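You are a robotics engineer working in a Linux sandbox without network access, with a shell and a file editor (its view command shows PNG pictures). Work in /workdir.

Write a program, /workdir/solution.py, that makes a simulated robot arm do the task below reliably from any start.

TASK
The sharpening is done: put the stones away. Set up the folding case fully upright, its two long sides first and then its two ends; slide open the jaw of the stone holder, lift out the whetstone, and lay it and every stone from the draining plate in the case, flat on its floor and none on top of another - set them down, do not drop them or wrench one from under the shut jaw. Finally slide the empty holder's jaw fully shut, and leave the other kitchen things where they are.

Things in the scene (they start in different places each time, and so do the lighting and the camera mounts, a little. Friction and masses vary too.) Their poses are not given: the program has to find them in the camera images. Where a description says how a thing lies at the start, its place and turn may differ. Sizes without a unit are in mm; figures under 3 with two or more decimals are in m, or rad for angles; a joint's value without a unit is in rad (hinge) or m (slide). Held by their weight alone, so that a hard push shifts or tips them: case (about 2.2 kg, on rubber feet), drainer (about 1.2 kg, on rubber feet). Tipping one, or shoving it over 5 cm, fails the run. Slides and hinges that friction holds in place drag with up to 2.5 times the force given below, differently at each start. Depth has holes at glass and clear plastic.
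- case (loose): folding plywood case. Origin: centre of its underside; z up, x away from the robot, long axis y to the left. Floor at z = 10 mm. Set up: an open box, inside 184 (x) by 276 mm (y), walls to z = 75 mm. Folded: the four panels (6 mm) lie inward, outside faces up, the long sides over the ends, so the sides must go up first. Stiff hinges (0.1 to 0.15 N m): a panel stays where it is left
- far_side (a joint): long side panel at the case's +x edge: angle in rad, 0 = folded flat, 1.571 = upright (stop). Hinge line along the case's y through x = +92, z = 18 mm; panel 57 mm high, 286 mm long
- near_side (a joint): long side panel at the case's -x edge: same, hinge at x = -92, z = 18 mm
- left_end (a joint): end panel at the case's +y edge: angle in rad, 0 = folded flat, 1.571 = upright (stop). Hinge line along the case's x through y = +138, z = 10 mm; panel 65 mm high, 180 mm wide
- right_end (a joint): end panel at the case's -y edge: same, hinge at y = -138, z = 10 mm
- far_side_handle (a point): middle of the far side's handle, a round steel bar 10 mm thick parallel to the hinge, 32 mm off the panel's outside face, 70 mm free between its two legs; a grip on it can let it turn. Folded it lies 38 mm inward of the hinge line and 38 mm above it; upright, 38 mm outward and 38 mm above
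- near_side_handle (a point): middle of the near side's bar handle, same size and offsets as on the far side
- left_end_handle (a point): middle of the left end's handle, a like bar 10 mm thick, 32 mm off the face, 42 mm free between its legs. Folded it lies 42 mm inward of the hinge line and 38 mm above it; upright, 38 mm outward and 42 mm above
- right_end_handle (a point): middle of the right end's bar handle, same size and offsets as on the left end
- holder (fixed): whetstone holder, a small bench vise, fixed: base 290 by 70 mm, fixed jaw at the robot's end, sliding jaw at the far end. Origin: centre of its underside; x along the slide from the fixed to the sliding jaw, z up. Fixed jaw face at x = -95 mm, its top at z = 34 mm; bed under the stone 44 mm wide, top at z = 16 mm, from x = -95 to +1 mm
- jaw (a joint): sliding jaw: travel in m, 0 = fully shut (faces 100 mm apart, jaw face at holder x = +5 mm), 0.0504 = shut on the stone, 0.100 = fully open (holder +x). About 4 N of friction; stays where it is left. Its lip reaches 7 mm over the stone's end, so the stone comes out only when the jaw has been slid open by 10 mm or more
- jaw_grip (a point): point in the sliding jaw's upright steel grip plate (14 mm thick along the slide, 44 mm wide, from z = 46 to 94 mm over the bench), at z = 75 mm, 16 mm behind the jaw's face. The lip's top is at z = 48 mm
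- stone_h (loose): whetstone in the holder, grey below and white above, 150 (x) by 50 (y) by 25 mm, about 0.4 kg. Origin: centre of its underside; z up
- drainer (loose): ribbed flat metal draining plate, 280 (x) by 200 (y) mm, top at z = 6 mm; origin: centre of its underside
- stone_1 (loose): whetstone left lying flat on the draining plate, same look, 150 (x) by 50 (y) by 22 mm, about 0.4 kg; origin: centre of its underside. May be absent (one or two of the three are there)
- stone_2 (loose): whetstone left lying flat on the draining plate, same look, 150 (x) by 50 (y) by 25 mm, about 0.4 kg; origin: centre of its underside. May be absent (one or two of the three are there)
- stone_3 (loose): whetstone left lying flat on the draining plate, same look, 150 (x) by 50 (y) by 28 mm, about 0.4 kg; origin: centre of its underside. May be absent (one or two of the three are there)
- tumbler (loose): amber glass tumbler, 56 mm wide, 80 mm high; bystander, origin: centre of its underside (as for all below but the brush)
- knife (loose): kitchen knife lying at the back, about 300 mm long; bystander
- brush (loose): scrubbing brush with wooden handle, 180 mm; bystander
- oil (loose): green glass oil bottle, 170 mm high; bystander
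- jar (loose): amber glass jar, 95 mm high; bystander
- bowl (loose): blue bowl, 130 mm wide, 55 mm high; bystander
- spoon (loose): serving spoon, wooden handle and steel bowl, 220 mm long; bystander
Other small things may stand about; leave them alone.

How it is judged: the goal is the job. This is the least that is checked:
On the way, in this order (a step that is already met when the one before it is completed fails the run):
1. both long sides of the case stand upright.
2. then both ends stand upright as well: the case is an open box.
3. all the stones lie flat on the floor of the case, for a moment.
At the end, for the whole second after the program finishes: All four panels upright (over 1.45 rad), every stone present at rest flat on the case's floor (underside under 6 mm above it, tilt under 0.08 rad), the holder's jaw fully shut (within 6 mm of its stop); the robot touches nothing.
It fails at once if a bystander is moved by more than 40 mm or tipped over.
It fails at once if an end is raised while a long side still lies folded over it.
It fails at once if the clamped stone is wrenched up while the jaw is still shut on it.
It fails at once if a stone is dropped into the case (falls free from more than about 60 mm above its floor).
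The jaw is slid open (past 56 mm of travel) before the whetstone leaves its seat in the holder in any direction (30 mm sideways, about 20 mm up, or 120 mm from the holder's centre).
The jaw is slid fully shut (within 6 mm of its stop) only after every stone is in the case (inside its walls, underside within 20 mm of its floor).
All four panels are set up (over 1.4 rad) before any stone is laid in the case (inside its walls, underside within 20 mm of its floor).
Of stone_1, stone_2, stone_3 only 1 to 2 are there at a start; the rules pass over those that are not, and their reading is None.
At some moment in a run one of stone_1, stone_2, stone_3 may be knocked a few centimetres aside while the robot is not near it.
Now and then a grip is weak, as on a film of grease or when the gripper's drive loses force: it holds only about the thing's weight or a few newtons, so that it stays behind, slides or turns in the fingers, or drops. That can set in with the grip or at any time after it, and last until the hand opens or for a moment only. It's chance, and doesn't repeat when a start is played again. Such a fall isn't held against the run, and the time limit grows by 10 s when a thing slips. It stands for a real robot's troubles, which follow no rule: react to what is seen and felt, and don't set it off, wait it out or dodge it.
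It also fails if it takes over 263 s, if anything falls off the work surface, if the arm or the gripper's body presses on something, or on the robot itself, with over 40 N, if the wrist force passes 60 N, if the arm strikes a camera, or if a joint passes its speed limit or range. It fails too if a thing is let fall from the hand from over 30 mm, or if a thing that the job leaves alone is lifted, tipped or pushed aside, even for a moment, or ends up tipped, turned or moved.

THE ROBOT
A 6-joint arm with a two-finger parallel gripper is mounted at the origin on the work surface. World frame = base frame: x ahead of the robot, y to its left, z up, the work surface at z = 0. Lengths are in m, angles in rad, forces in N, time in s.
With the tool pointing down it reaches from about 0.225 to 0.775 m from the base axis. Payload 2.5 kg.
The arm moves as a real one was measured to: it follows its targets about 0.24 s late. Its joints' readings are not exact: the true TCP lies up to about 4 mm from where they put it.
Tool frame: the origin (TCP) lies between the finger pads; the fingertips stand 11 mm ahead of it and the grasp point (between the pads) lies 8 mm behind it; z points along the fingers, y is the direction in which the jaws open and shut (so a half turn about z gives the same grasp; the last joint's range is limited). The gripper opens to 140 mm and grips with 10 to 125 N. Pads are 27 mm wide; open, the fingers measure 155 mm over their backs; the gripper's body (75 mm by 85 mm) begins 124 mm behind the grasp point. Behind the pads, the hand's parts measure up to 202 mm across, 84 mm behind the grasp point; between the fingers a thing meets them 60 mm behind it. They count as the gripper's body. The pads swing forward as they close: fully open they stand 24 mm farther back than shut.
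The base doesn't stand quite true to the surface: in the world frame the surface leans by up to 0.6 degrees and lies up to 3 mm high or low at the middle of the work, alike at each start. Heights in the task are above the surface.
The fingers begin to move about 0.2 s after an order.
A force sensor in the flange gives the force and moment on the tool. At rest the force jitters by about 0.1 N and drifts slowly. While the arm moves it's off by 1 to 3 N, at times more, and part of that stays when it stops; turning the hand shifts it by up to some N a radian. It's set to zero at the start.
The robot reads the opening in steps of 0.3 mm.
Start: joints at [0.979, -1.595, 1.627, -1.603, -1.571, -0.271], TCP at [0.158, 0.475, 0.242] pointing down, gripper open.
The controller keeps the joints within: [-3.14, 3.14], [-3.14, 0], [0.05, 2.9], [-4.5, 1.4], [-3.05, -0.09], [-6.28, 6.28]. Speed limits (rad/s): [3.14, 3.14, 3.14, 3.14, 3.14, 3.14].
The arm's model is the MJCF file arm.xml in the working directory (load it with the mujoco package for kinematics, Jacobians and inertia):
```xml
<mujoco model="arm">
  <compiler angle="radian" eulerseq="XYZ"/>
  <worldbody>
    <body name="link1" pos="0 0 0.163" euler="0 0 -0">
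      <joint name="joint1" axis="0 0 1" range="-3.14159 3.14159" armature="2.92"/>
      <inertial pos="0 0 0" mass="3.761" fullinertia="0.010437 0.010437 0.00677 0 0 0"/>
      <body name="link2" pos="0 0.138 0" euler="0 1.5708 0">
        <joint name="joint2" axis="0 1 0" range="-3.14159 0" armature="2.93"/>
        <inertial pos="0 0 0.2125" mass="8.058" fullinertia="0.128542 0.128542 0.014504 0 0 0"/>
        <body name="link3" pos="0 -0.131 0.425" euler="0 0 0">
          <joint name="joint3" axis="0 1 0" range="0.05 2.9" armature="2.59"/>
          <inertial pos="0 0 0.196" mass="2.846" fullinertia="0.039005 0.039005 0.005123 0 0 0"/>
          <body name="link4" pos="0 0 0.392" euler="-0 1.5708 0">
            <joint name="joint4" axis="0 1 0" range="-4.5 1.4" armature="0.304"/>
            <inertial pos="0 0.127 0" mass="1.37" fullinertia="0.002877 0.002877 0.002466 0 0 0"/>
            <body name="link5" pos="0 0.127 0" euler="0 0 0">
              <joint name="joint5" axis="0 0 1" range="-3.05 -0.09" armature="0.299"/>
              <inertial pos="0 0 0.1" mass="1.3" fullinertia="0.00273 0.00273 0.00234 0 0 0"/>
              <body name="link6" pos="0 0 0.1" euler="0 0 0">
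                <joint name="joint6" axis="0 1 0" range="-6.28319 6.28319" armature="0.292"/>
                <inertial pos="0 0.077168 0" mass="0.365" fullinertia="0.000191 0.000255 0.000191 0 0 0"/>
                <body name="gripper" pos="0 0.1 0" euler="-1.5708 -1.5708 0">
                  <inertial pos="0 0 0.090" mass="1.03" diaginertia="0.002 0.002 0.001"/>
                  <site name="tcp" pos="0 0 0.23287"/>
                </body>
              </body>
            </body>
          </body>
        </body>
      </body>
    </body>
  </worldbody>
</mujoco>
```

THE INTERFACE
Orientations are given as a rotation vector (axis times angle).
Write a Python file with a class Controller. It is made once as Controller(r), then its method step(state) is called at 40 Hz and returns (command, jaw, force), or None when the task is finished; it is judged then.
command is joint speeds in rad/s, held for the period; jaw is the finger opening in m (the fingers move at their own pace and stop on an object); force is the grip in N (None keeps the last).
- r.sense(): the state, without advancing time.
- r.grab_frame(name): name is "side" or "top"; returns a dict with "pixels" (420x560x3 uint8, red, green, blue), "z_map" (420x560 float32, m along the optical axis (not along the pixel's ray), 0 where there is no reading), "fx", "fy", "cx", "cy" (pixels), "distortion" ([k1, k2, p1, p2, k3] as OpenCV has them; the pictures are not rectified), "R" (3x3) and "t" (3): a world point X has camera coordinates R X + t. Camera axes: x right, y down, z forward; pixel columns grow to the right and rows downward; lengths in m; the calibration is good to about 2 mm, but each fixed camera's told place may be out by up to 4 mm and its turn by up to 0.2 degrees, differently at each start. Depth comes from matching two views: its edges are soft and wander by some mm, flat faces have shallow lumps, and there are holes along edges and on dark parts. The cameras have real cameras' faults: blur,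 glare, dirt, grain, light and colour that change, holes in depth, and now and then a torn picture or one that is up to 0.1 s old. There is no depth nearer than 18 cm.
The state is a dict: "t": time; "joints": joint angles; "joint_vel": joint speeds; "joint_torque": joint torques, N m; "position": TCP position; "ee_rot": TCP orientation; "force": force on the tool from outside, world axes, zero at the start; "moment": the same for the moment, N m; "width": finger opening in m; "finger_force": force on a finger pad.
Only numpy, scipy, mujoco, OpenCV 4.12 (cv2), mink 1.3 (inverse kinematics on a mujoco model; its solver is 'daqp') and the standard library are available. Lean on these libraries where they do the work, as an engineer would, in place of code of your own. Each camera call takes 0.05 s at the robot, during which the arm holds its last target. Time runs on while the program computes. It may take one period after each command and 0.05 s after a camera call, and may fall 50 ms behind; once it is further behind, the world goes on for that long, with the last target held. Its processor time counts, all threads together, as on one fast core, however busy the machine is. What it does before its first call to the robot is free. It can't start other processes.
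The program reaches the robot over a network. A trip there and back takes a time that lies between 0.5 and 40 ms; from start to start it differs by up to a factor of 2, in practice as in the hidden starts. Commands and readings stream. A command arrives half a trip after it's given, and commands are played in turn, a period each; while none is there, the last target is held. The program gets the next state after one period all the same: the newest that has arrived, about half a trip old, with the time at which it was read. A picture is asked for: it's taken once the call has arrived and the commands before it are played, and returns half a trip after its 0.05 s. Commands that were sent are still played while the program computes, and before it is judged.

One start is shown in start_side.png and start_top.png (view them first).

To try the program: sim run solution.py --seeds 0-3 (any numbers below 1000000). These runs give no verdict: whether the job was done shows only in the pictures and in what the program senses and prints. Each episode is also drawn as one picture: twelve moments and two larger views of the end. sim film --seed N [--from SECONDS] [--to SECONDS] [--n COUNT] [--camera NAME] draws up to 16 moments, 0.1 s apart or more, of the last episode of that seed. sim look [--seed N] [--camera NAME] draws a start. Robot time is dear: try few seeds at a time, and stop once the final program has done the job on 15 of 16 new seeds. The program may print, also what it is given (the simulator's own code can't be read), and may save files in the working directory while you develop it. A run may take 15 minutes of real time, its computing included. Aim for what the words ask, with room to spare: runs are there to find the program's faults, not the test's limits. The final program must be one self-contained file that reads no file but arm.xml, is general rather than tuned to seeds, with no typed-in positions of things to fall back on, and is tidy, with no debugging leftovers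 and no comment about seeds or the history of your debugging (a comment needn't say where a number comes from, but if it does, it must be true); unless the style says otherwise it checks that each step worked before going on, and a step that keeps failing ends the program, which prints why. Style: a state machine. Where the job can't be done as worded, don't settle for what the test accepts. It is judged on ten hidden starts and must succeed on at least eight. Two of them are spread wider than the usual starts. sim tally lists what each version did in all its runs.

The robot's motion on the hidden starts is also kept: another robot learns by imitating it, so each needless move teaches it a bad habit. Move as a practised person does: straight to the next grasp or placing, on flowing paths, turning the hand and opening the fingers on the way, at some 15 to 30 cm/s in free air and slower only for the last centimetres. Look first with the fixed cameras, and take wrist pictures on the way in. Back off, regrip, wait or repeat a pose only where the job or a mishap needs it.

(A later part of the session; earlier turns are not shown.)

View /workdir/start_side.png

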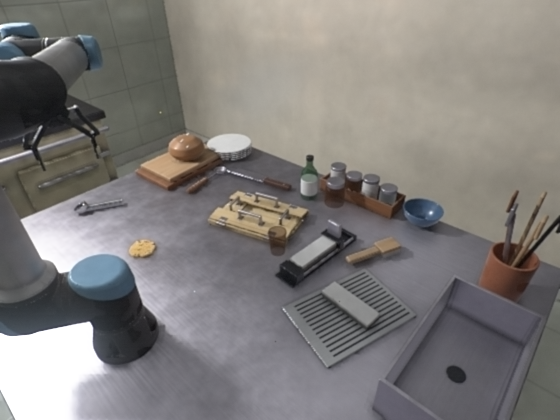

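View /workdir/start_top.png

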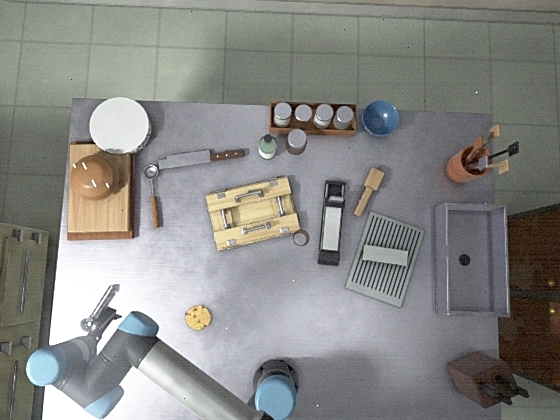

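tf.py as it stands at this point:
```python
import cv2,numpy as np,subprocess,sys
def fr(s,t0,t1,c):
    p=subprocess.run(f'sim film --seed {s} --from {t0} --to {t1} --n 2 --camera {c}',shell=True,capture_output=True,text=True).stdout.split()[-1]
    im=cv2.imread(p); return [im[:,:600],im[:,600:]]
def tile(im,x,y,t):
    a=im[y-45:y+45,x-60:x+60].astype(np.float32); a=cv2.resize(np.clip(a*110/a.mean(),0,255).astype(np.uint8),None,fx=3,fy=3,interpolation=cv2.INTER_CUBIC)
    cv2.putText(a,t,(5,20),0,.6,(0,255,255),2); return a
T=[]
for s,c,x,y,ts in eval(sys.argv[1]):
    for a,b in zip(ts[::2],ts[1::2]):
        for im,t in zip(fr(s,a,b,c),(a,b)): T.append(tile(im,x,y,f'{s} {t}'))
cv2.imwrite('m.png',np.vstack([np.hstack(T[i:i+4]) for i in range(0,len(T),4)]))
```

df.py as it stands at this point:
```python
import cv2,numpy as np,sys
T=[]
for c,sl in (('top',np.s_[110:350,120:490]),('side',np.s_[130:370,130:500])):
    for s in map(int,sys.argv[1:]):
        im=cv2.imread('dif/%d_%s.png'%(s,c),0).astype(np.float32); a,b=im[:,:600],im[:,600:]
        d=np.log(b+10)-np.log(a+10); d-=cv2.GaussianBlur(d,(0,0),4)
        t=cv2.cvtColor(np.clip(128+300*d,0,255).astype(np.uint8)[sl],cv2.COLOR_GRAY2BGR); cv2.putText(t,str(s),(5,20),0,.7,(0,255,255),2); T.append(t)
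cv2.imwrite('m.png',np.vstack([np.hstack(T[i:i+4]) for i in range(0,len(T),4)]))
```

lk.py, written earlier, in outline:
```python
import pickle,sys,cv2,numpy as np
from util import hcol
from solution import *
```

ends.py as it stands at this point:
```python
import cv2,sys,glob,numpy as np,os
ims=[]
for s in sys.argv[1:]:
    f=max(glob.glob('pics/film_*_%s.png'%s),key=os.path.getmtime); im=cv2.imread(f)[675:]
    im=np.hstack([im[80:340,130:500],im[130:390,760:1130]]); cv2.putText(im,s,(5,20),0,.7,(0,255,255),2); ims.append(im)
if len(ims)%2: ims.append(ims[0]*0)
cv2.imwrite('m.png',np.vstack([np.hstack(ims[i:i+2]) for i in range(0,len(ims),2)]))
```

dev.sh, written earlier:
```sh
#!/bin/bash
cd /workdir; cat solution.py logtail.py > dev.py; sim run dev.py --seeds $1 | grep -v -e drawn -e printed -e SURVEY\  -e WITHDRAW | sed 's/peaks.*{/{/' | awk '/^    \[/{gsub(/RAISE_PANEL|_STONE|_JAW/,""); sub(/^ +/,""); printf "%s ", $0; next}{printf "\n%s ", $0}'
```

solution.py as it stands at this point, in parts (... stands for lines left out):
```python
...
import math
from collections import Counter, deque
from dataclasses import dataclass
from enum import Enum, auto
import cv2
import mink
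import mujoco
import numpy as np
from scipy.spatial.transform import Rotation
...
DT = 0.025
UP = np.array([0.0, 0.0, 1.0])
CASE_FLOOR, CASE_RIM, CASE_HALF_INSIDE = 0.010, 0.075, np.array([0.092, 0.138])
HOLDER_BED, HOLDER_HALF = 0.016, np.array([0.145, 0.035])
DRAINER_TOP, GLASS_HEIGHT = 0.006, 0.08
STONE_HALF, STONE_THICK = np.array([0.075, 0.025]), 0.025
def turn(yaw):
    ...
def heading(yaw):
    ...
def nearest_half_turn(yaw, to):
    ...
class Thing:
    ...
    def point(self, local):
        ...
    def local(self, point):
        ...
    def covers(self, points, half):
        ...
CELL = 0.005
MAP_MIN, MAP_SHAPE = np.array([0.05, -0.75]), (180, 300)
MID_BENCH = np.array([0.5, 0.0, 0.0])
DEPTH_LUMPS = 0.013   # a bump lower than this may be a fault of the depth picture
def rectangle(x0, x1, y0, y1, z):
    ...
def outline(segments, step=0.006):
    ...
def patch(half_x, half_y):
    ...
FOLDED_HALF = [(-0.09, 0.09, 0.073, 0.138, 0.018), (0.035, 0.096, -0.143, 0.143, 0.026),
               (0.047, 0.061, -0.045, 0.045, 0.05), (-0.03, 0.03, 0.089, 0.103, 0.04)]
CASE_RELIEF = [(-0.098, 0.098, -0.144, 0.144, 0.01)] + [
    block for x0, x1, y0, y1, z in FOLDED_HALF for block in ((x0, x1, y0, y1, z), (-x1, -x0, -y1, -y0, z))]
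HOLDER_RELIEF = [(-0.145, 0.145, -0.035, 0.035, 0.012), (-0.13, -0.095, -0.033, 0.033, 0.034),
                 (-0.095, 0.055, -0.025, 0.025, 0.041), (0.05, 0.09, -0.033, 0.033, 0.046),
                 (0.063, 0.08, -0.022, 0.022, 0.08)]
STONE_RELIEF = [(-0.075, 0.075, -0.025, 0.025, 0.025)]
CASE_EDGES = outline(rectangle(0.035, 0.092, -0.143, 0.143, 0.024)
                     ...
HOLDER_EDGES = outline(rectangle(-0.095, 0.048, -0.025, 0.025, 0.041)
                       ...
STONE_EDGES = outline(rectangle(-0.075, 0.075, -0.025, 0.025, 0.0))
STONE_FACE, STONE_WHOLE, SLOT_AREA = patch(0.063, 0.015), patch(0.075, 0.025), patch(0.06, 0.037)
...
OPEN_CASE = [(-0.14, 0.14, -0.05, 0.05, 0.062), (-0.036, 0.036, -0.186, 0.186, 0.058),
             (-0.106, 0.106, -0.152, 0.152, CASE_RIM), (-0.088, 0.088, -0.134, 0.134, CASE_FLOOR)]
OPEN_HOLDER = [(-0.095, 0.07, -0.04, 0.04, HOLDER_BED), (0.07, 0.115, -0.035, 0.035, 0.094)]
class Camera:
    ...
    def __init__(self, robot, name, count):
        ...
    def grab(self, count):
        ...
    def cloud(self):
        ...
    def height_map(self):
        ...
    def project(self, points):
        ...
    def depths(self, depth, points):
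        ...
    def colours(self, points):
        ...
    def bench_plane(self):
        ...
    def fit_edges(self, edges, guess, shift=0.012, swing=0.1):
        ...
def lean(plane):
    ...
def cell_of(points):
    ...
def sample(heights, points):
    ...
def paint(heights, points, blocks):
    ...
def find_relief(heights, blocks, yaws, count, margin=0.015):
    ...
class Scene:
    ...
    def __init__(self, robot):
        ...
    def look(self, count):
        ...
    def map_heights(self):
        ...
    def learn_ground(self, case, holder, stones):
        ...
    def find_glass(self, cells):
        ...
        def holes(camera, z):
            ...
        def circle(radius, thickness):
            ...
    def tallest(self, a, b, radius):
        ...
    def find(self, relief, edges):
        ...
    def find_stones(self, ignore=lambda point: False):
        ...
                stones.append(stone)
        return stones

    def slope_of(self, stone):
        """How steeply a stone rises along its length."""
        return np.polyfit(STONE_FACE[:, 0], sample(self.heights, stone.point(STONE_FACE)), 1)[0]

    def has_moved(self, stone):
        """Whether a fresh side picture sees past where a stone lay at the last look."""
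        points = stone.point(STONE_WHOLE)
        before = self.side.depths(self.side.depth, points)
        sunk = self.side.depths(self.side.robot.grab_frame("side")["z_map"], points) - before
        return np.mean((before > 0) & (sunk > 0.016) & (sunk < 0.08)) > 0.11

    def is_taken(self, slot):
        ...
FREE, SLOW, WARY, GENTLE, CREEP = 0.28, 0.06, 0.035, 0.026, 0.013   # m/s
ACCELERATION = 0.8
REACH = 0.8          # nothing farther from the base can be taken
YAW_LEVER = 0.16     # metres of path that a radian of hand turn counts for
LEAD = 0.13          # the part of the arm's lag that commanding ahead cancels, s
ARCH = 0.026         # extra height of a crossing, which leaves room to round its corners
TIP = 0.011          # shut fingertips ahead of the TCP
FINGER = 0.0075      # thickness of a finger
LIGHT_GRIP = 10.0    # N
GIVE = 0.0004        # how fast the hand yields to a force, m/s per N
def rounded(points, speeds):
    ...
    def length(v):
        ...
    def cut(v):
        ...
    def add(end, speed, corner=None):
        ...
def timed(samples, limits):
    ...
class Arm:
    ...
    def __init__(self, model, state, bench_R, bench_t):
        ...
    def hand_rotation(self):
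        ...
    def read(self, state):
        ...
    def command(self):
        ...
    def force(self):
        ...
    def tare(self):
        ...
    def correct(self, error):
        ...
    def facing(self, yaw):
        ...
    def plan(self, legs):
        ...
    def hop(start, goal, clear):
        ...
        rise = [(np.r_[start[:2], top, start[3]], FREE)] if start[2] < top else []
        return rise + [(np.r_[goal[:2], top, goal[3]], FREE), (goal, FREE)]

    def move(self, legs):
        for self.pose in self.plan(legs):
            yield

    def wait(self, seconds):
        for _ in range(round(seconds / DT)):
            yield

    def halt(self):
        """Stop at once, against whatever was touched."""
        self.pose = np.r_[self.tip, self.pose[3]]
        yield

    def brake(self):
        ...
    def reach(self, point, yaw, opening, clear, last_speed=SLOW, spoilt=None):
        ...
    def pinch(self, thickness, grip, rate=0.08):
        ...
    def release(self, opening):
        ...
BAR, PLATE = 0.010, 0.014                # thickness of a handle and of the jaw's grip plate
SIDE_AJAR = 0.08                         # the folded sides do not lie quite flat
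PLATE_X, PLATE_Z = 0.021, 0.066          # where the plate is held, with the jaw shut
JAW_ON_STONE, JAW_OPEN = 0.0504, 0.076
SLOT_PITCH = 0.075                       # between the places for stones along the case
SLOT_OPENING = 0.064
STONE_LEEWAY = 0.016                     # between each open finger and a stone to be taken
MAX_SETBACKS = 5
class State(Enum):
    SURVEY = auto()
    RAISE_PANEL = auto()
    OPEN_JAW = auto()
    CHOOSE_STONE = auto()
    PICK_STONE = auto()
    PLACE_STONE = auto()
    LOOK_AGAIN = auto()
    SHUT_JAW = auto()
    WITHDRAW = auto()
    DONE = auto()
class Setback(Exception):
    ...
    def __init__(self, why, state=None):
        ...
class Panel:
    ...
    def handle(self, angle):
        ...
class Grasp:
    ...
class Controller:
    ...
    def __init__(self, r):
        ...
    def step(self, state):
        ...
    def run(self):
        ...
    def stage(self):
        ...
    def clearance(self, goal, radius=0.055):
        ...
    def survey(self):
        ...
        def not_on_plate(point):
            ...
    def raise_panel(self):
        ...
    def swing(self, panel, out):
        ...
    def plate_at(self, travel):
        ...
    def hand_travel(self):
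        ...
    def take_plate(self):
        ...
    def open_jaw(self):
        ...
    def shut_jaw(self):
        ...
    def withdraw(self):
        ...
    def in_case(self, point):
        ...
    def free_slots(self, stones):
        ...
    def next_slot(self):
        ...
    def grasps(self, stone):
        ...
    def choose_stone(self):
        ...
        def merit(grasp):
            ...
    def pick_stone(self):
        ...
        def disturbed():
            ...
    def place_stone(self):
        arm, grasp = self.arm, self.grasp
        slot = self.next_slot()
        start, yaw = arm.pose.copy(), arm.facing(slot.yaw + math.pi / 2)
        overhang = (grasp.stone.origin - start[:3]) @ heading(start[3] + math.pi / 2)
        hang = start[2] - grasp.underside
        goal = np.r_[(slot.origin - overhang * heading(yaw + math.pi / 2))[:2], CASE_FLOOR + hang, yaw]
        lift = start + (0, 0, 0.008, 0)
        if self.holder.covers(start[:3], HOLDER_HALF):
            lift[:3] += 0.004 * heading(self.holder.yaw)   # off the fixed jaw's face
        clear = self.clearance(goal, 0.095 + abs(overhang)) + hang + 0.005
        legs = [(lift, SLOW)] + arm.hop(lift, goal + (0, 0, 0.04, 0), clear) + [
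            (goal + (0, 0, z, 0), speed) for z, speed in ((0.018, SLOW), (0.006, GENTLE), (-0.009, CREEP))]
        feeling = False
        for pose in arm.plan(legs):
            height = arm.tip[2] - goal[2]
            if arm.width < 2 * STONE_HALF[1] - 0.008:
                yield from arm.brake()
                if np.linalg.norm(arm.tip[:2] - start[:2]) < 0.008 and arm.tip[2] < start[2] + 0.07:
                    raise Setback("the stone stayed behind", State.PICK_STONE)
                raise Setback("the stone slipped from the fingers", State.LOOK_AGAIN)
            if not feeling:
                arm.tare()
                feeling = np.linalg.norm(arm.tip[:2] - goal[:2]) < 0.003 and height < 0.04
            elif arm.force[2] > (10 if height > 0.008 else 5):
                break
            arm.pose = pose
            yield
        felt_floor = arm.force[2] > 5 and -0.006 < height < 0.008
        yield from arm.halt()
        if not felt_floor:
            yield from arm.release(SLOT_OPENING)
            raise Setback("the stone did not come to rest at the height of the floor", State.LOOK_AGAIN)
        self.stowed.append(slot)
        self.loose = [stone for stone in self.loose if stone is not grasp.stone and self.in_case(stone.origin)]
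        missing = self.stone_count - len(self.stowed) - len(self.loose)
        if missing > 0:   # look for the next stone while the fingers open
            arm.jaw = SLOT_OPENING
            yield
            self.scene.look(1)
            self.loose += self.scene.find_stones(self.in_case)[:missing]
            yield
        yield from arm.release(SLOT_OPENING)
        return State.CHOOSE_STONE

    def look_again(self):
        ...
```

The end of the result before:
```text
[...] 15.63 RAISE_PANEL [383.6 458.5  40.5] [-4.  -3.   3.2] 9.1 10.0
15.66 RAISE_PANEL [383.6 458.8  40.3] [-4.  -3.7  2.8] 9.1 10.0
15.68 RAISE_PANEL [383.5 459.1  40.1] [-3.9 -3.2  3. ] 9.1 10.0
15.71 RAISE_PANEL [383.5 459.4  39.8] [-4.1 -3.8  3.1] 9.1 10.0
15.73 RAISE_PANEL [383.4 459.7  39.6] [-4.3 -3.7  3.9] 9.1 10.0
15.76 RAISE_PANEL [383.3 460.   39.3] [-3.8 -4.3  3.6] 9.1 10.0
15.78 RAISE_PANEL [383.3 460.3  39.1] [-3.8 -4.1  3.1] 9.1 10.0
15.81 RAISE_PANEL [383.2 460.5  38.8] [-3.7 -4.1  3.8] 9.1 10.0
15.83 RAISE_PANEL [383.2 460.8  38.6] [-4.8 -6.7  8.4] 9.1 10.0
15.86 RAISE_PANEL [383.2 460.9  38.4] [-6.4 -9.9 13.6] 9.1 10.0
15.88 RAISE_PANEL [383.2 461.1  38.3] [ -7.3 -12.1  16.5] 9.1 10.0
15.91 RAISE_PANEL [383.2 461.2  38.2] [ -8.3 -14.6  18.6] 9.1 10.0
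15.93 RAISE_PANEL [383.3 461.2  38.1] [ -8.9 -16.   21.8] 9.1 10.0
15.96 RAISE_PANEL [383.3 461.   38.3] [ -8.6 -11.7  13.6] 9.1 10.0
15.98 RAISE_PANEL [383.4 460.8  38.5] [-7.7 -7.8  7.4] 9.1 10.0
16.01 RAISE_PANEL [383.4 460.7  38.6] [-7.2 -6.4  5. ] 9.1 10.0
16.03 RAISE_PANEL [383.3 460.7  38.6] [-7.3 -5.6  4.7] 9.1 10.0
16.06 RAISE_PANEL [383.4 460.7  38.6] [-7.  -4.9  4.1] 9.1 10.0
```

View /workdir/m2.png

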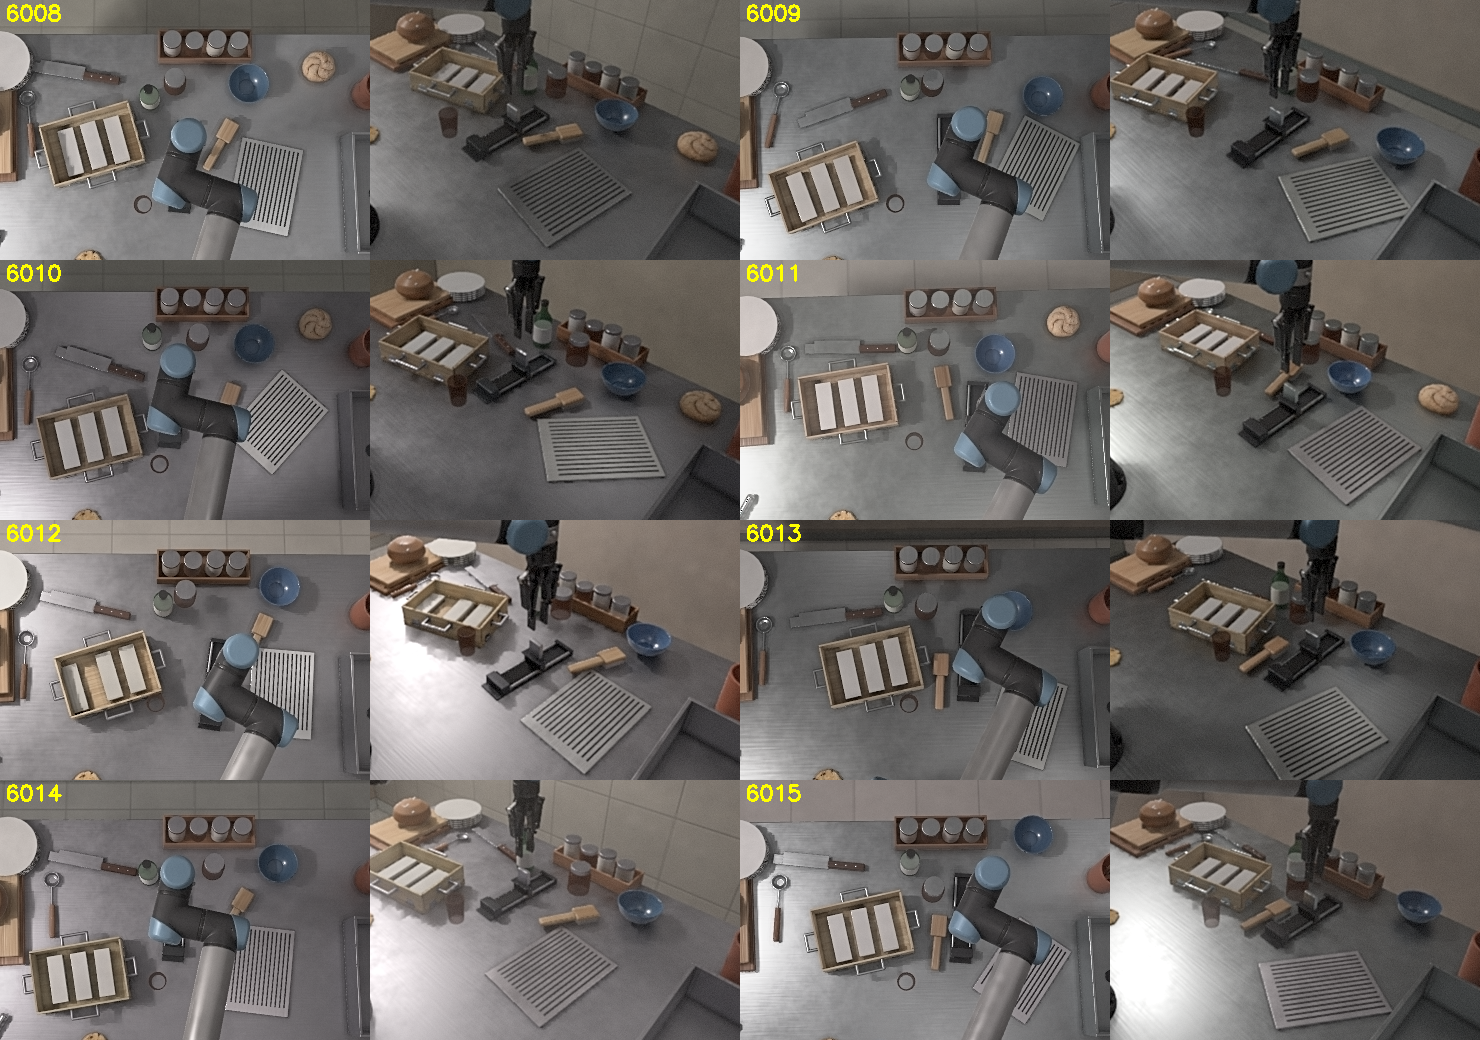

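```bash
cd /workdir && python tf.py "[(6008,'top',220,225,(42,58.5)),(6012,'top',235,235,(42,59)),(6008,'side',215,205,(42,58.5)),(6012,'side',210,215,(42,59)),(6002,'top',410,245,(30,33.5,35,38.5))]"; cp m.png m2.png; for s in $(seq 6008 6015); do for c in top side; do p=$(sim film --seed $s --n 2 --camera $c | sed 's/picture: //'); cp $p dif/${s}_$c.png; done; done; python df.py $(seq 6008 6015); md5sum solution.py; wc -l solution.py; grep -n -i -e seed -e debug -e 'open(' -e 'print(' solution.py; python - <<'E'
import ast,re
s=open('/workdir/solution.py').read(); t=ast.parse(s)
names=[n.name for n in ast.walk(t) if isinstance(n,(ast.FunctionDef,ast.ClassDef))]+re.findall(r'\b[A-Z][A-Z_]{2,}\b',s)
print('used once:',sorted({n for n in names if len(re.findall(r'\b%s\b'%n,s))==1}))
E
```

View /workdir/m.png

View /workdir/m2.png

```text
18cf8bc51bf1bd55c11d32882e20396d  solution.py
967 solution.py
665:                print(f"{self.state.name}: {setback}")
667:                    print(f"Giving up, {self.state.name} keeps failing: {setback}")
816:        print(f"Done: the case is up, {len(self.stowed)} stones lie in it and the jaw is shut.")
used once: ['INTER_NEAREST', 'TCP', 'choose_stone', 'look_again', 'open_jaw', 'pick_stone', 'place_stone', 'raise_panel', 'shut_jaw', 'survey', 'wait', 'withdraw']
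```

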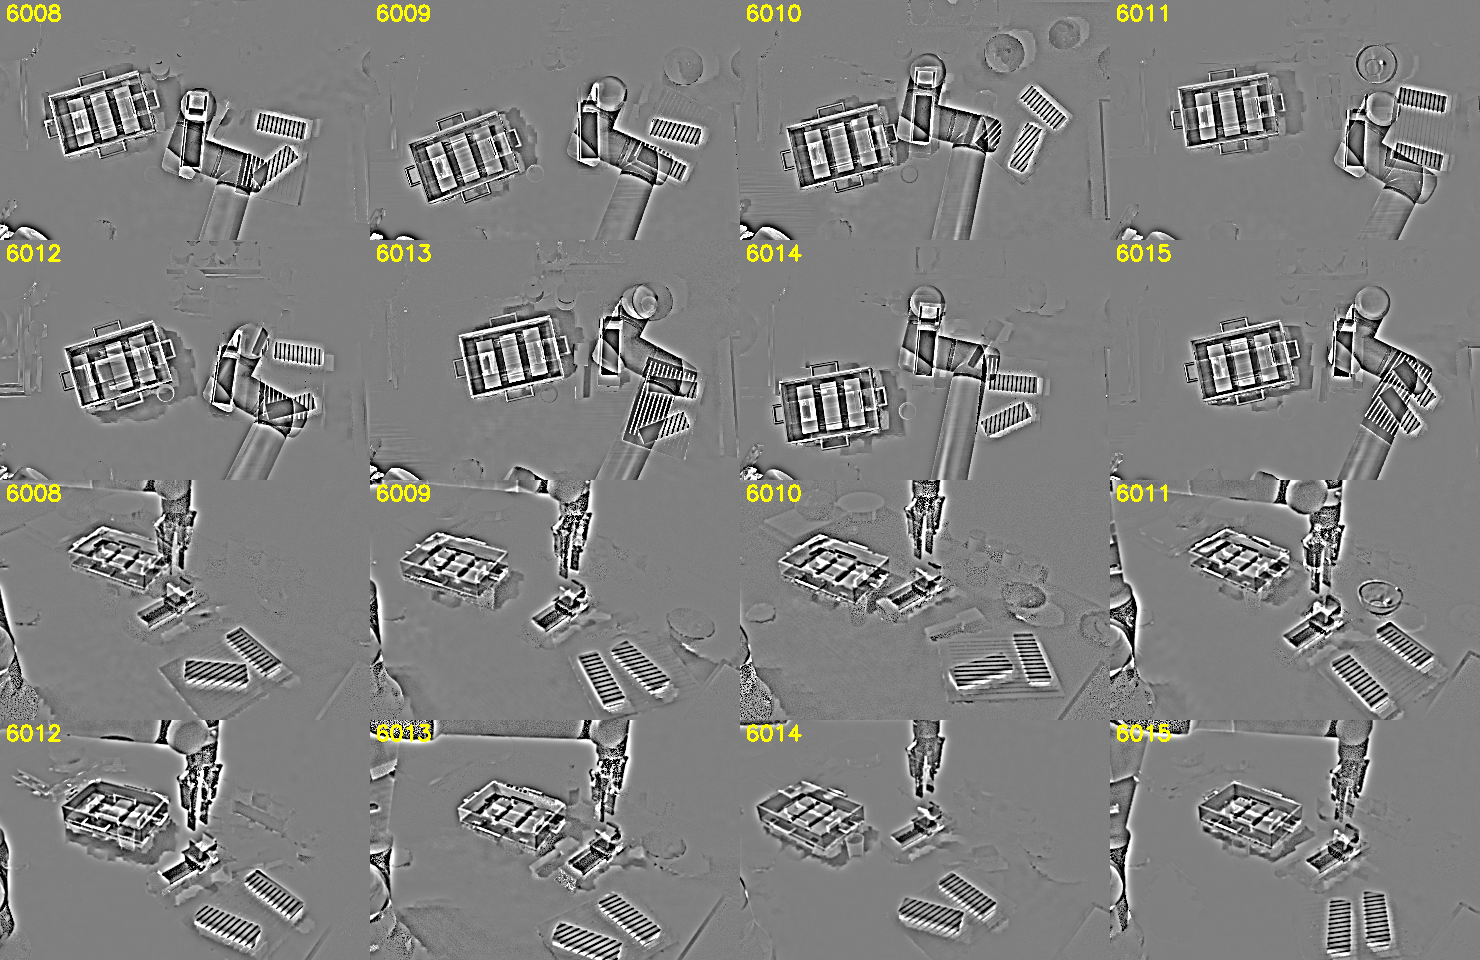

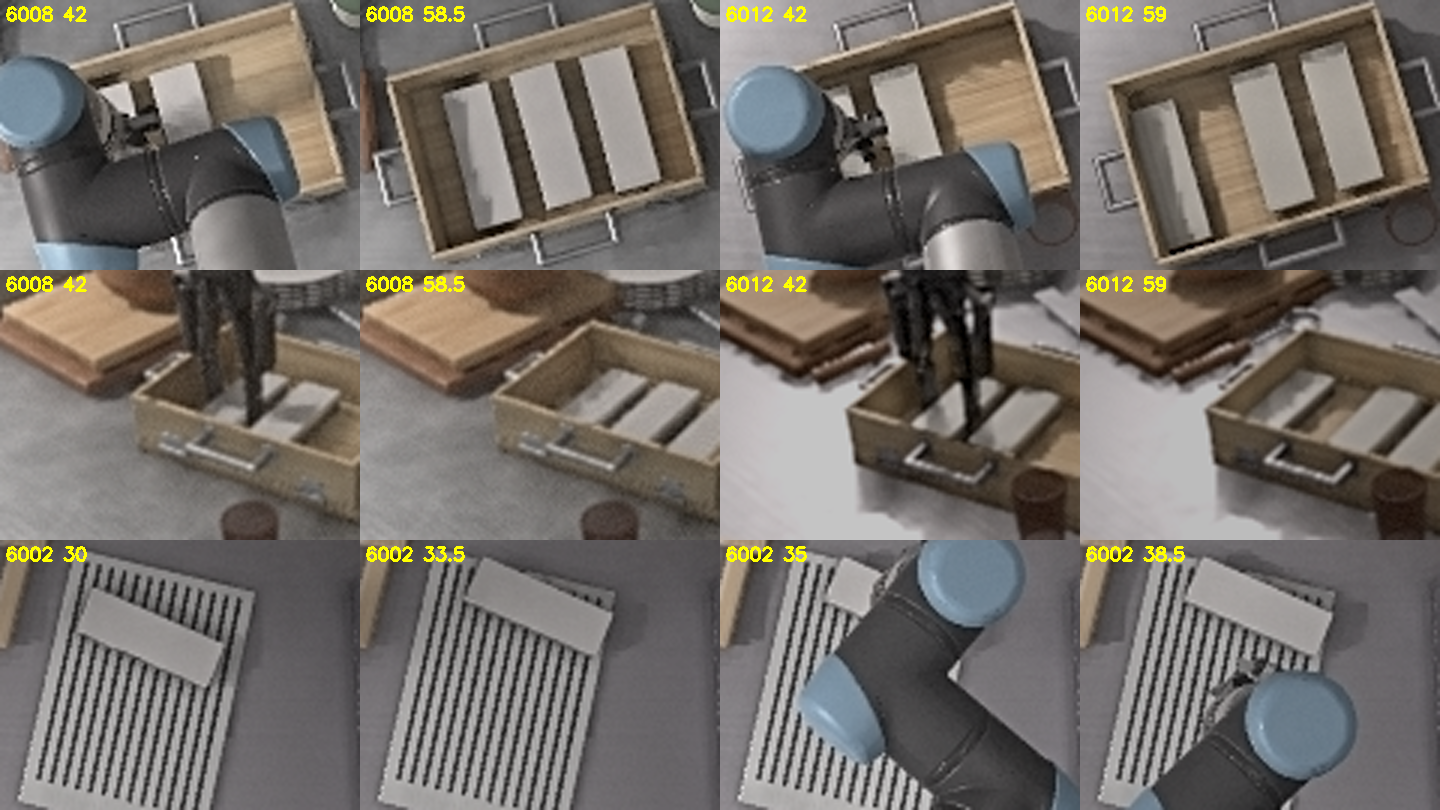

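```bash
cd /workdir && python tf.py "[(6011,'top',415,200,(0,10,20,27,33,42,53,60)),(6011,'side',400,245,(0,20,33,37,42,46.5,47.5,53))]"
```

View /workdir/m.png

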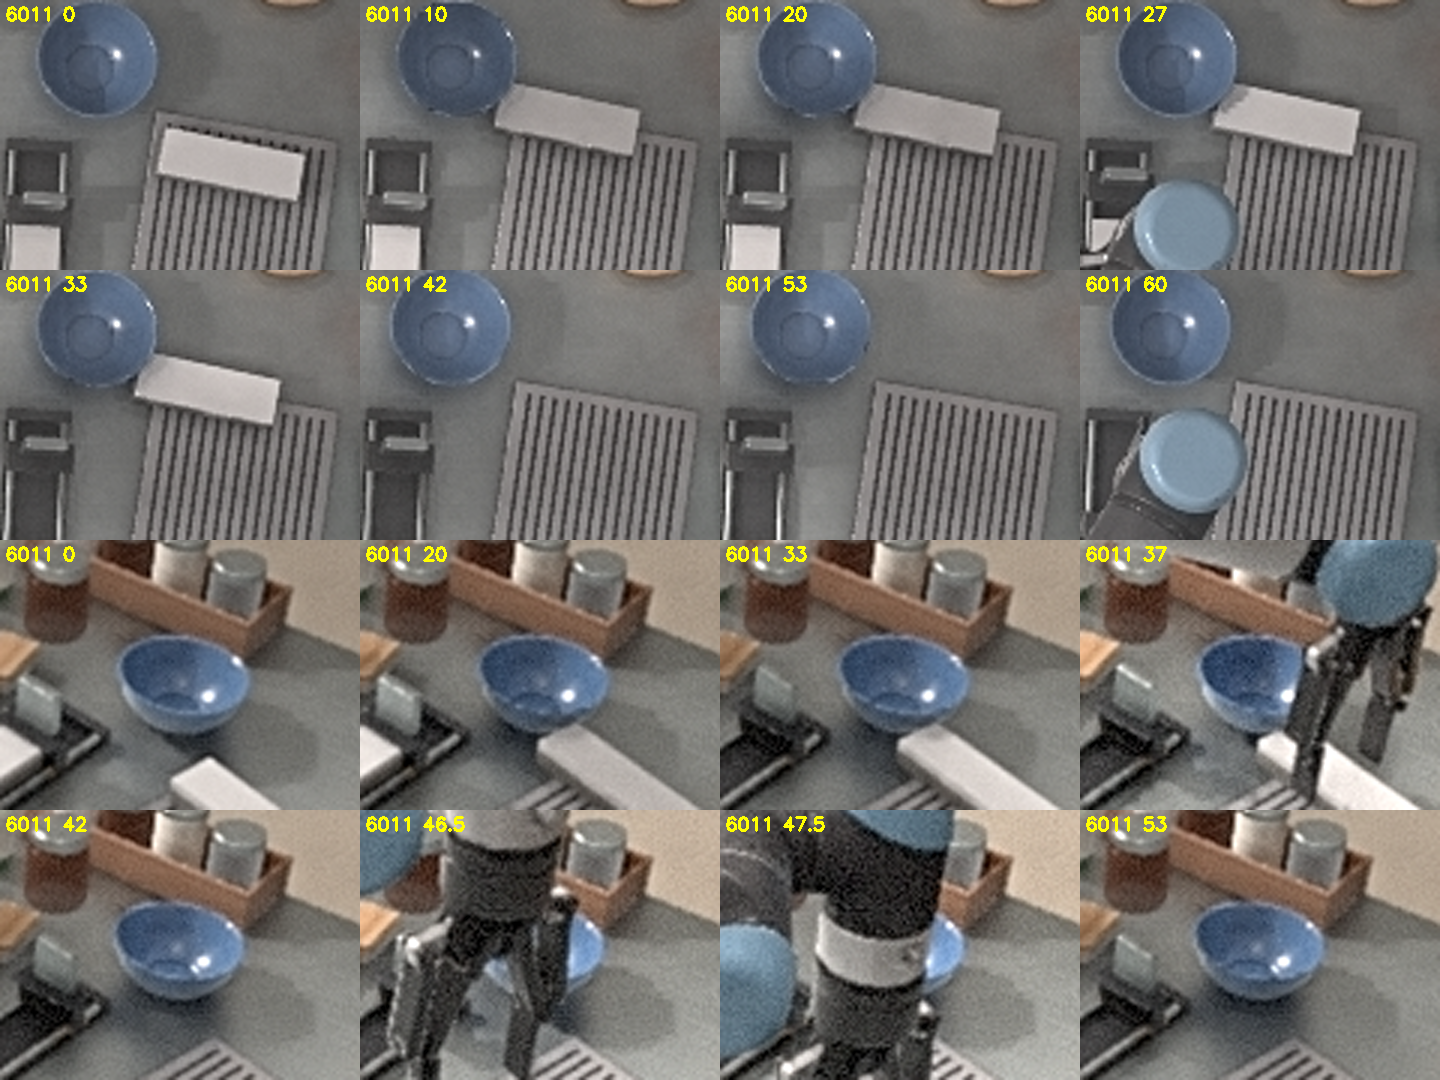

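```bash
cd /workdir && cp solution.py keep.py && python - <<'E'
s=open('solution.py').read()
def rep(a,b):
    global s
    assert s.count(a)==1,a
    s=s.replace(a,b)
rep('''    def wait(self, seconds):
        for _ in range(round(seconds / DT)):
            yield

''','')
rep('''    def has_moved(self, stone):''','''    def way_out(self, stone):
        """The direction away from anything taller that a stone lies against, or zero."""
        points, directions = STONE_EDGES
        outward = np.cross(directions, UP)
        against = sample(self.ground, stone.point(points + CELL * outward)) > stone.origin[2] + 0.005
        away = -turn(stone.yaw) @ outward[against].sum(0)
        return away / max(np.linalg.norm(away), 1.0)

    def has_moved(self, stone):''')
rep('''   # off the fixed jaw's face
''','''   # off the fixed jaw's face
        elif not self.in_case(start[:3]):
            lift[:3] += 0.02 * self.scene.way_out(grasp.stone)   # from under an overhang, such as a bowl's
''')
open('solution.py','w').write(s)
E
awk 'length>120' solution.py; ./dev.sh 6011; sim tally dev.py | tail -1; cat > wo.py <<'E'
from lk import *
import glob
n0=0
for n in sorted(glob.glob('looks/0*.pkl')):
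    n=n[6:-4]; sc=scene(n); s1=scene(n[:3]+'_1'); s1.learn_ground(s1.case,s1.holder,[Thing(*f) for f in s1.found]); sc.ground=s1.ground
    for f in sc.found:
        st=Thing(*f)
        if sc.case.covers(st.origin,CASE_HALF_INSIDE) or sc.holder.covers(st.origin,HOLDER_HALF): continue
        n0+=1; w=sc.way_out(st)
        if w.any(): print(n,st.origin.round(3),w.round(2))
print(n0)
E
python wo.py
```

```text

seed 6011: ran (60.48 s, 1.12 s of it while the program computed) 
  {'wrist_N': 22.17, 'joint_speed': 0.49} 
    log 47 [6.9]   [11.5]   [16.7]   [21.7]   [25.6] OPEN  [25.6] CHOOSE  [28.9] PICK  [33.1] PLACE  [33.1] CHOOSE  [37.9] PICK  [43.3] PLACE  [43.3] CHOOSE  [48.4] PICK  [53.2] PLACE  [58.4] SHUT  
    Done: the case is up, 3 stones lie in it and the jaw is shut. 
1 run version 33, dev.py as it stands: 1 runs, on seeds 6011; peak wrist force 22 N, highest fall 0 mm, largest shift of a thing to be left alone 8 mm
009_5 [ 0.583 -0.224  0.02 ] [ 0.24 -0.97  0.  ]
126
```

```bash
cd /workdir && python - <<'E'
from lk import *
np.set_printoptions(linewidth=220)
sc=scene('047_2'); s1=scene('047_1'); s1.learn_ground(s1.case,s1.holder,[Thing(*f) for f in s1.found]); sc.ground=s1.ground
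for f in sc.found:
    st=Thing(*f); print(st, sc.way_out(st))
st=max((Thing(*f) for f in sc.found),key=lambda s:s.origin[0])
P=st.point(np.array([[(x,y,0) for x in np.arange(.04,.121,.005)] for y in np.arange(-.06,.031,.005)]))
print((sample(sc.ground,P)*1000).round().astype(int))
E
```

```text
Thing(origin=array([ 0.4186    , -0.3588    ,  0.02712485]), yaw=np.float64(1.2637304763960306)) [0. 0. 0.]
Thing(origin=array([ 0.6486    , -0.3594    ,  0.03026926]), yaw=np.float64(1.3262634015954635)) [0. 0. 0.]
[[ 1  1  1  3  5  8 23 29 32 23 27 25 21 17 16 12  9]
 [ 2  1  3  4  5 19 25 31 33 23 27 25 20 17 14 11  9]
 [ 2  2  3  4  6 18 24 30 33 23 25 23 20 17 14 11  8]
 [ 1  4  4  6  8 24 31 31 34 22 23 22 18 16 13 10  9]
 [ 1  3  4  6  8 25 32 34 22 18 19 19 13 10  9  9  8]
 [ 2  2  4  6  9 25 32 25 24 17 18 18 12 10  8  7  6]
 [ 2  2  4  7  9 26 33 26 26 18 15 16 11 10 10  8  6]
 [ 2  3  6  8 12 30 30 34 27 20 15 17 14  8 10  9  8]
 [ 2  2  5  8 12 29 33 26 25 17 15 18 15  9  9  8  9]
 [ 2  3  4  7 12 15 30 23 25 20 17 19 17 15 12 12  3]
 [ 4  3  4  6 10 12 16 19 24 21 17 17 17 17 14 14 12]
 [ 2  3  5  6  9  9 12 13 24 23 21 19 15 14 13 12 12]
 [ 4  4  5  3  5  6  7 10 22 23 23 23 17 17 15 13 11]
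 [ 3  3  6  6  2  2  2  3 15 18 20 22 22 19 16 14 12]
 [ 6  6  6  6  2  1  0 -1  4  7  9 13 21 21 20 20 15]
 [ 6  6  6  6  6  1  0 -2 -1  1  2  3 12 15 18 21 20]
 [ 6  6  6  6  2  0 -2 -3 -1  0  0  0  3  4  7 10 21]
 [ 6  6  6  6  2  0 -2 -3 -3 -1 -1  0  1  2  3  2  9]
 [ 6  6  6  6  2 -1 -2 -3 -2 -2 -1  0  0  1  1  0  2]]
```

```bash
cd /workdir && python - <<'E'
s=open('solution.py').read()
def rep(a,b):
    global s
    assert s.count(a)==1,a
    s=s.replace(a,b)
rep("away from anything taller that a stone lies against","away from anything that a stone lies against")
rep("CELL * outward)) > stone.origin[2] + 0.005","CELL * outward)) > DRAINER_TOP + DEPTH_LUMPS")
rep("        elif not self.in_case(start[:3]):","        elif grasp.underside <= DRAINER_TOP:")
open('solution.py','w').write(s)
E
python wo.py; ./dev.sh 6011; sim tally dev.py | tail -1
```

```text
009_5 [ 0.583 -0.224  0.02 ] [ 0.24 -0.97  0.  ]
047_2 [ 0.649 -0.359  0.03 ] [-0.74 -0.67  0.  ]
126

seed 6011: ran (62.97 s, 1.15 s of it while the program computed) 
  {'wrist_N': 21.86, 'joint_speed': 0.49} 
    log 48 [6.9]   [11.5]   [16.8]   [21.7]   [25.6] OPEN  [25.6] CHOOSE  [28.9] PICK  
    PLACE_STONE: the stone stayed behind [29.5] PLACE  [31.6] PICK  [35.5] PLACE  [35.5] CHOOSE  [40.3] PICK  [45.8] PLACE  [45.8] CHOOSE  [50.9] PICK  [55.7] PLACE  [60.9] SHUT  
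    Done: the case is up, 3 stones lie in it and the jaw is shut. 
1 run version 34, dev.py as it stands: 1 runs, on seeds 6011; peak wrist force 22 N, highest fall 0 mm, largest shift of a thing to be left alone 1 mm
```

```bash
cd /workdir && awk 'length>120' solution.py; md5sum solution.py; for r in 7000-7007 7008-7015; do sim run solution.py --seeds $r | grep -v -e drawn -e printed | sed 's/peaks.*{/{/'; sim tally | tail -1; done; python ends.py $(seq 7008 7015); cp m.png m2.png; python ends.py $(seq 7000 7007)
```

View /workdir/m.png

View /workdir/m2.png

```text
f393bde5e599b9bf2ca46bc4dd0a8929  solution.py
seed 7000: ran (50.0 s, 0.97 s of it while the program computed)
  {'wrist_N': 24.43, 'joint_speed': 0.49}
    Done: the case is up, 2 stones lie in it and the jaw is shut.
seed 7001: ran (52.89 s, 0.94 s of it while the program computed)
  {'wrist_N': 26.24, 'joint_speed': 0.5}
    PLACE_STONE: the stone stayed behind
    Done: the case is up, 2 stones lie in it and the jaw is shut.
seed 7002: ran (50.58 s, 0.97 s of it while the program computed)
  {'wrist_N': 21.67, 'joint_speed': 0.49}
    Done: the case is up, 2 stones lie in it and the jaw is shut.
seed 7003: ran (58.46 s, 1.12 s of it while the program computed)
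  {'wrist_N': 25.62, 'joint_speed': 0.5}
    Done: the case is up, 3 stones lie in it and the jaw is shut.
seed 7004: ran (62.93 s, 1.14 s of it while the program computed)
  {'wrist_N': 22.88, 'joint_speed': 0.5}
    PLACE_STONE: the stone stayed behind
    Done: the case is up, 3 stones lie in it and the jaw is shut.
seed 7005: ran (54.94 s, 0.93 s of it while the program computed)
  {'wrist_N': 23.97, 'joint_speed': 0.5}
    PLACE_STONE: the stone stayed behind
    PLACE_STONE: the stone stayed behind
    Done: the case is up, 2 stones lie in it and the jaw is shut.
seed 7006: ran (60.02 s, 1.17 s of it while the program computed)
  {'wrist_N': 24.91, 'joint_speed': 0.51}
    Done: the case is up, 3 stones lie in it and the jaw is shut.
seed 7007: ran (49.81 s, 0.99 s of it while the program computed)
  {'wrist_N': 35.2, 'joint_speed': 0.54}
    PLACE_STONE: the stone did not come to rest at the height of the floor
    Done: the case is up, 2 stones lie in it and the jaw is shut.
8 run
version 35, solution.py as it stands: 8 runs, on seeds 7000-7007; peak wrist force 35 N, highest fall 0 mm, largest shift of a thing to be left alone 0 mm
seed 7008: ran (58.03 s, 1.15 s of it while the program computed)
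  {'wrist_N': 23.75, 'joint_speed': 0.58}
    Done: the case is up, 3 stones lie in it and the jaw is shut.
seed 7009: ran (58.73 s, 1.15 s of it while the program computed)
  {'wrist_N': 22.36, 'joint_speed': 0.51}
    Done: the case is up, 3 stones lie in it and the jaw is shut.
seed 7010: ran (49.43 s, 1.01 s of it while the program computed)
  {'wrist_N': 25.68, 'joint_speed': 0.51}
    Done: the case is up, 2 stones lie in it and the jaw is shut.
seed 7011: ran (58.33 s, 1.19 s of it while the program computed)
  {'wrist_N': 21.93, 'joint_speed': 0.52}
    Done: the case is up, 3 stones lie in it and the jaw is shut.
seed 7012: ran (49.31 s, 0.97 s of it while the program computed)
  {'wrist_N': 26.12, 'joint_speed': 0.5}
    Done: the case is up, 2 stones lie in it and the jaw is shut.
seed 7013: ran (48.14 s, 1.0 s of it while the program computed)
  {'wrist_N': 22.61, 'joint_speed': 0.56}
    Done: the case is up, 2 stones lie in it and the jaw is shut.
seed 7014: ran (48.78 s, 0.99 s of it while the program computed)
  {'wrist_N': 23.17, 'joint_speed': 0.49}
    Done: the case is up, 2 stones lie in it and the jaw is shut.
seed 7015: ran (59.97 s, 1.13 s of it while the program computed)
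  {'wrist_N': 22.69, 'joint_speed': 0.49}
    Done: the case is up, 3 stones lie in it and the jaw is shut.
8 run
version 35, solution.py as it stands: 16 runs, on seeds 7000-7015; peak wrist force 35 N, highest fall 0 mm, largest shift of a thing to be left alone 0 mm
```

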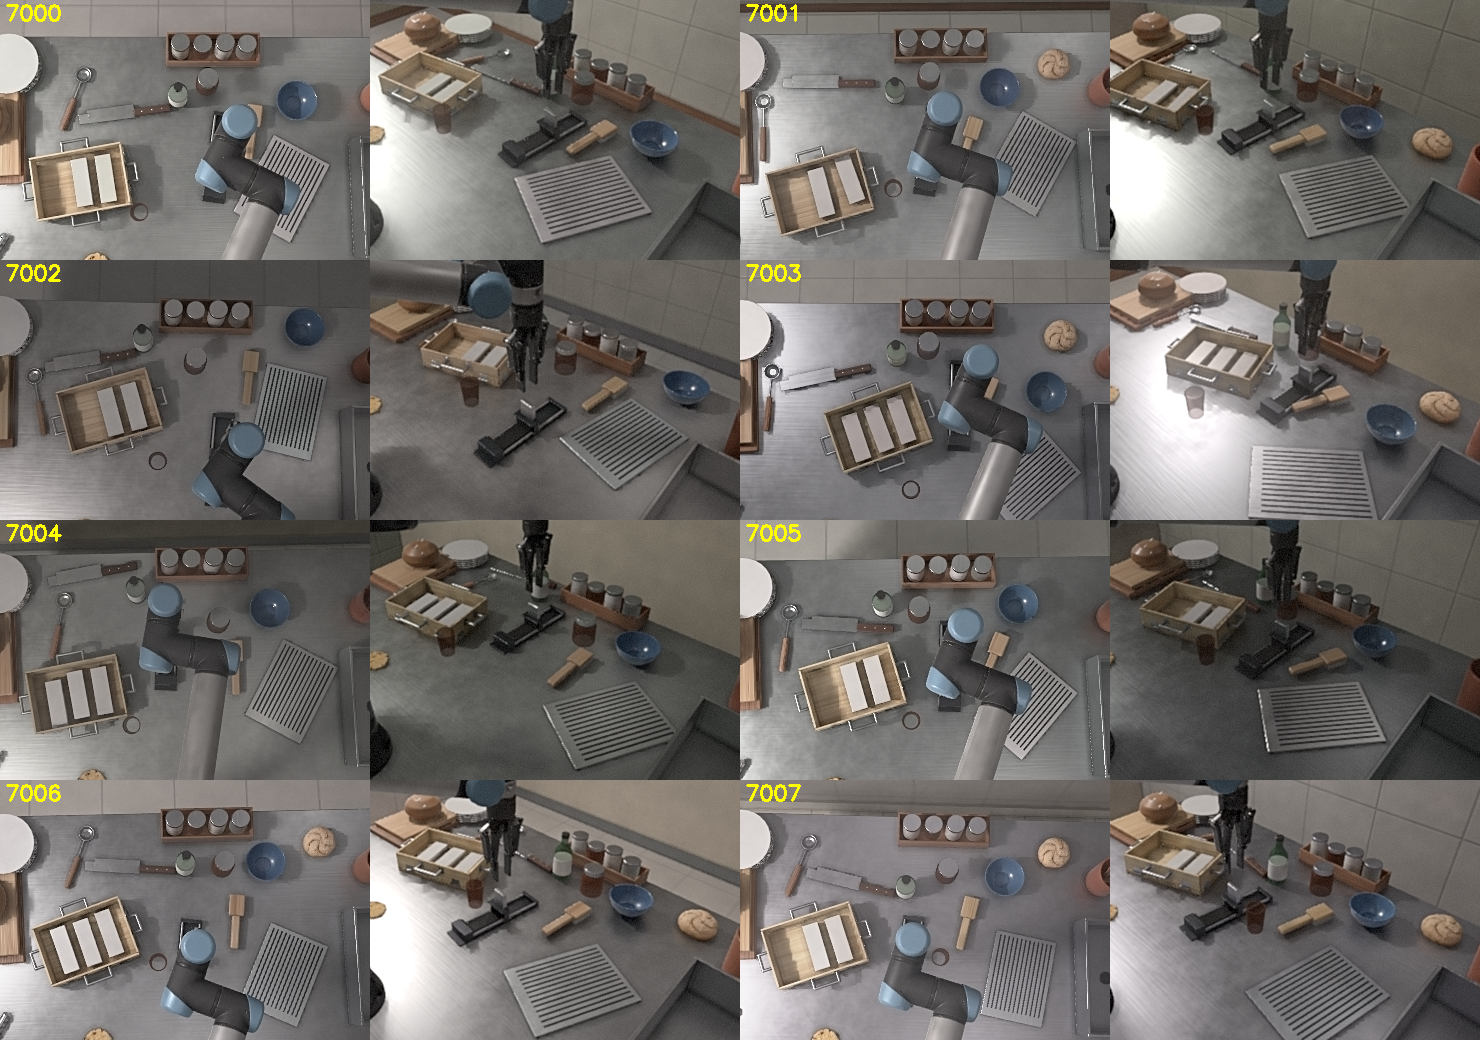

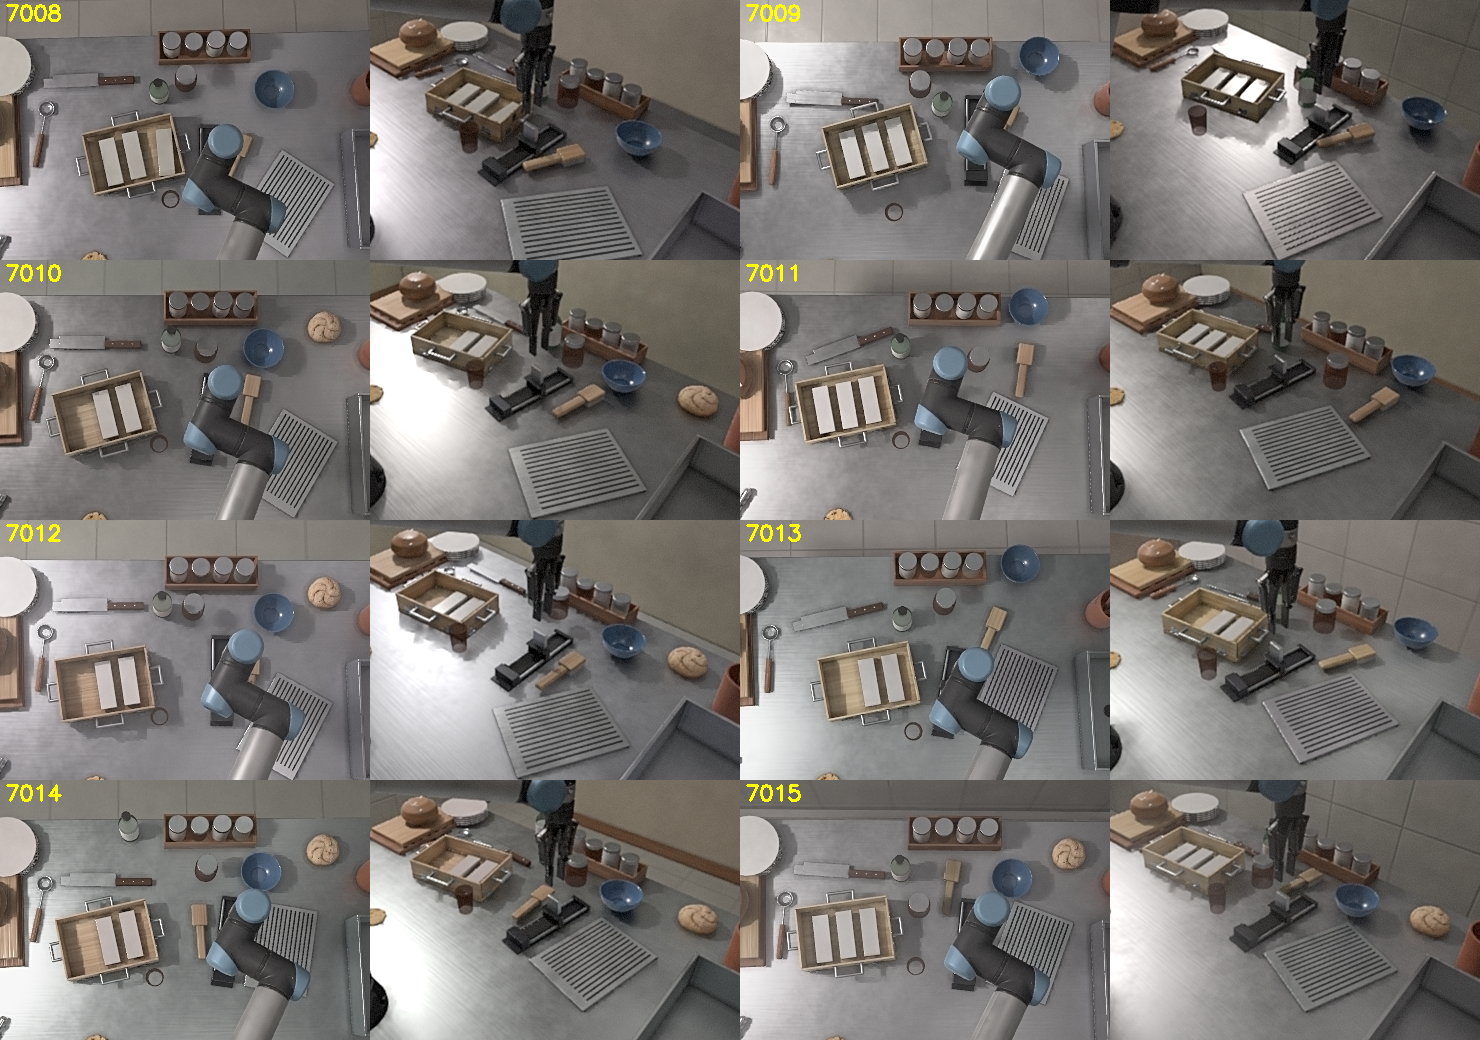

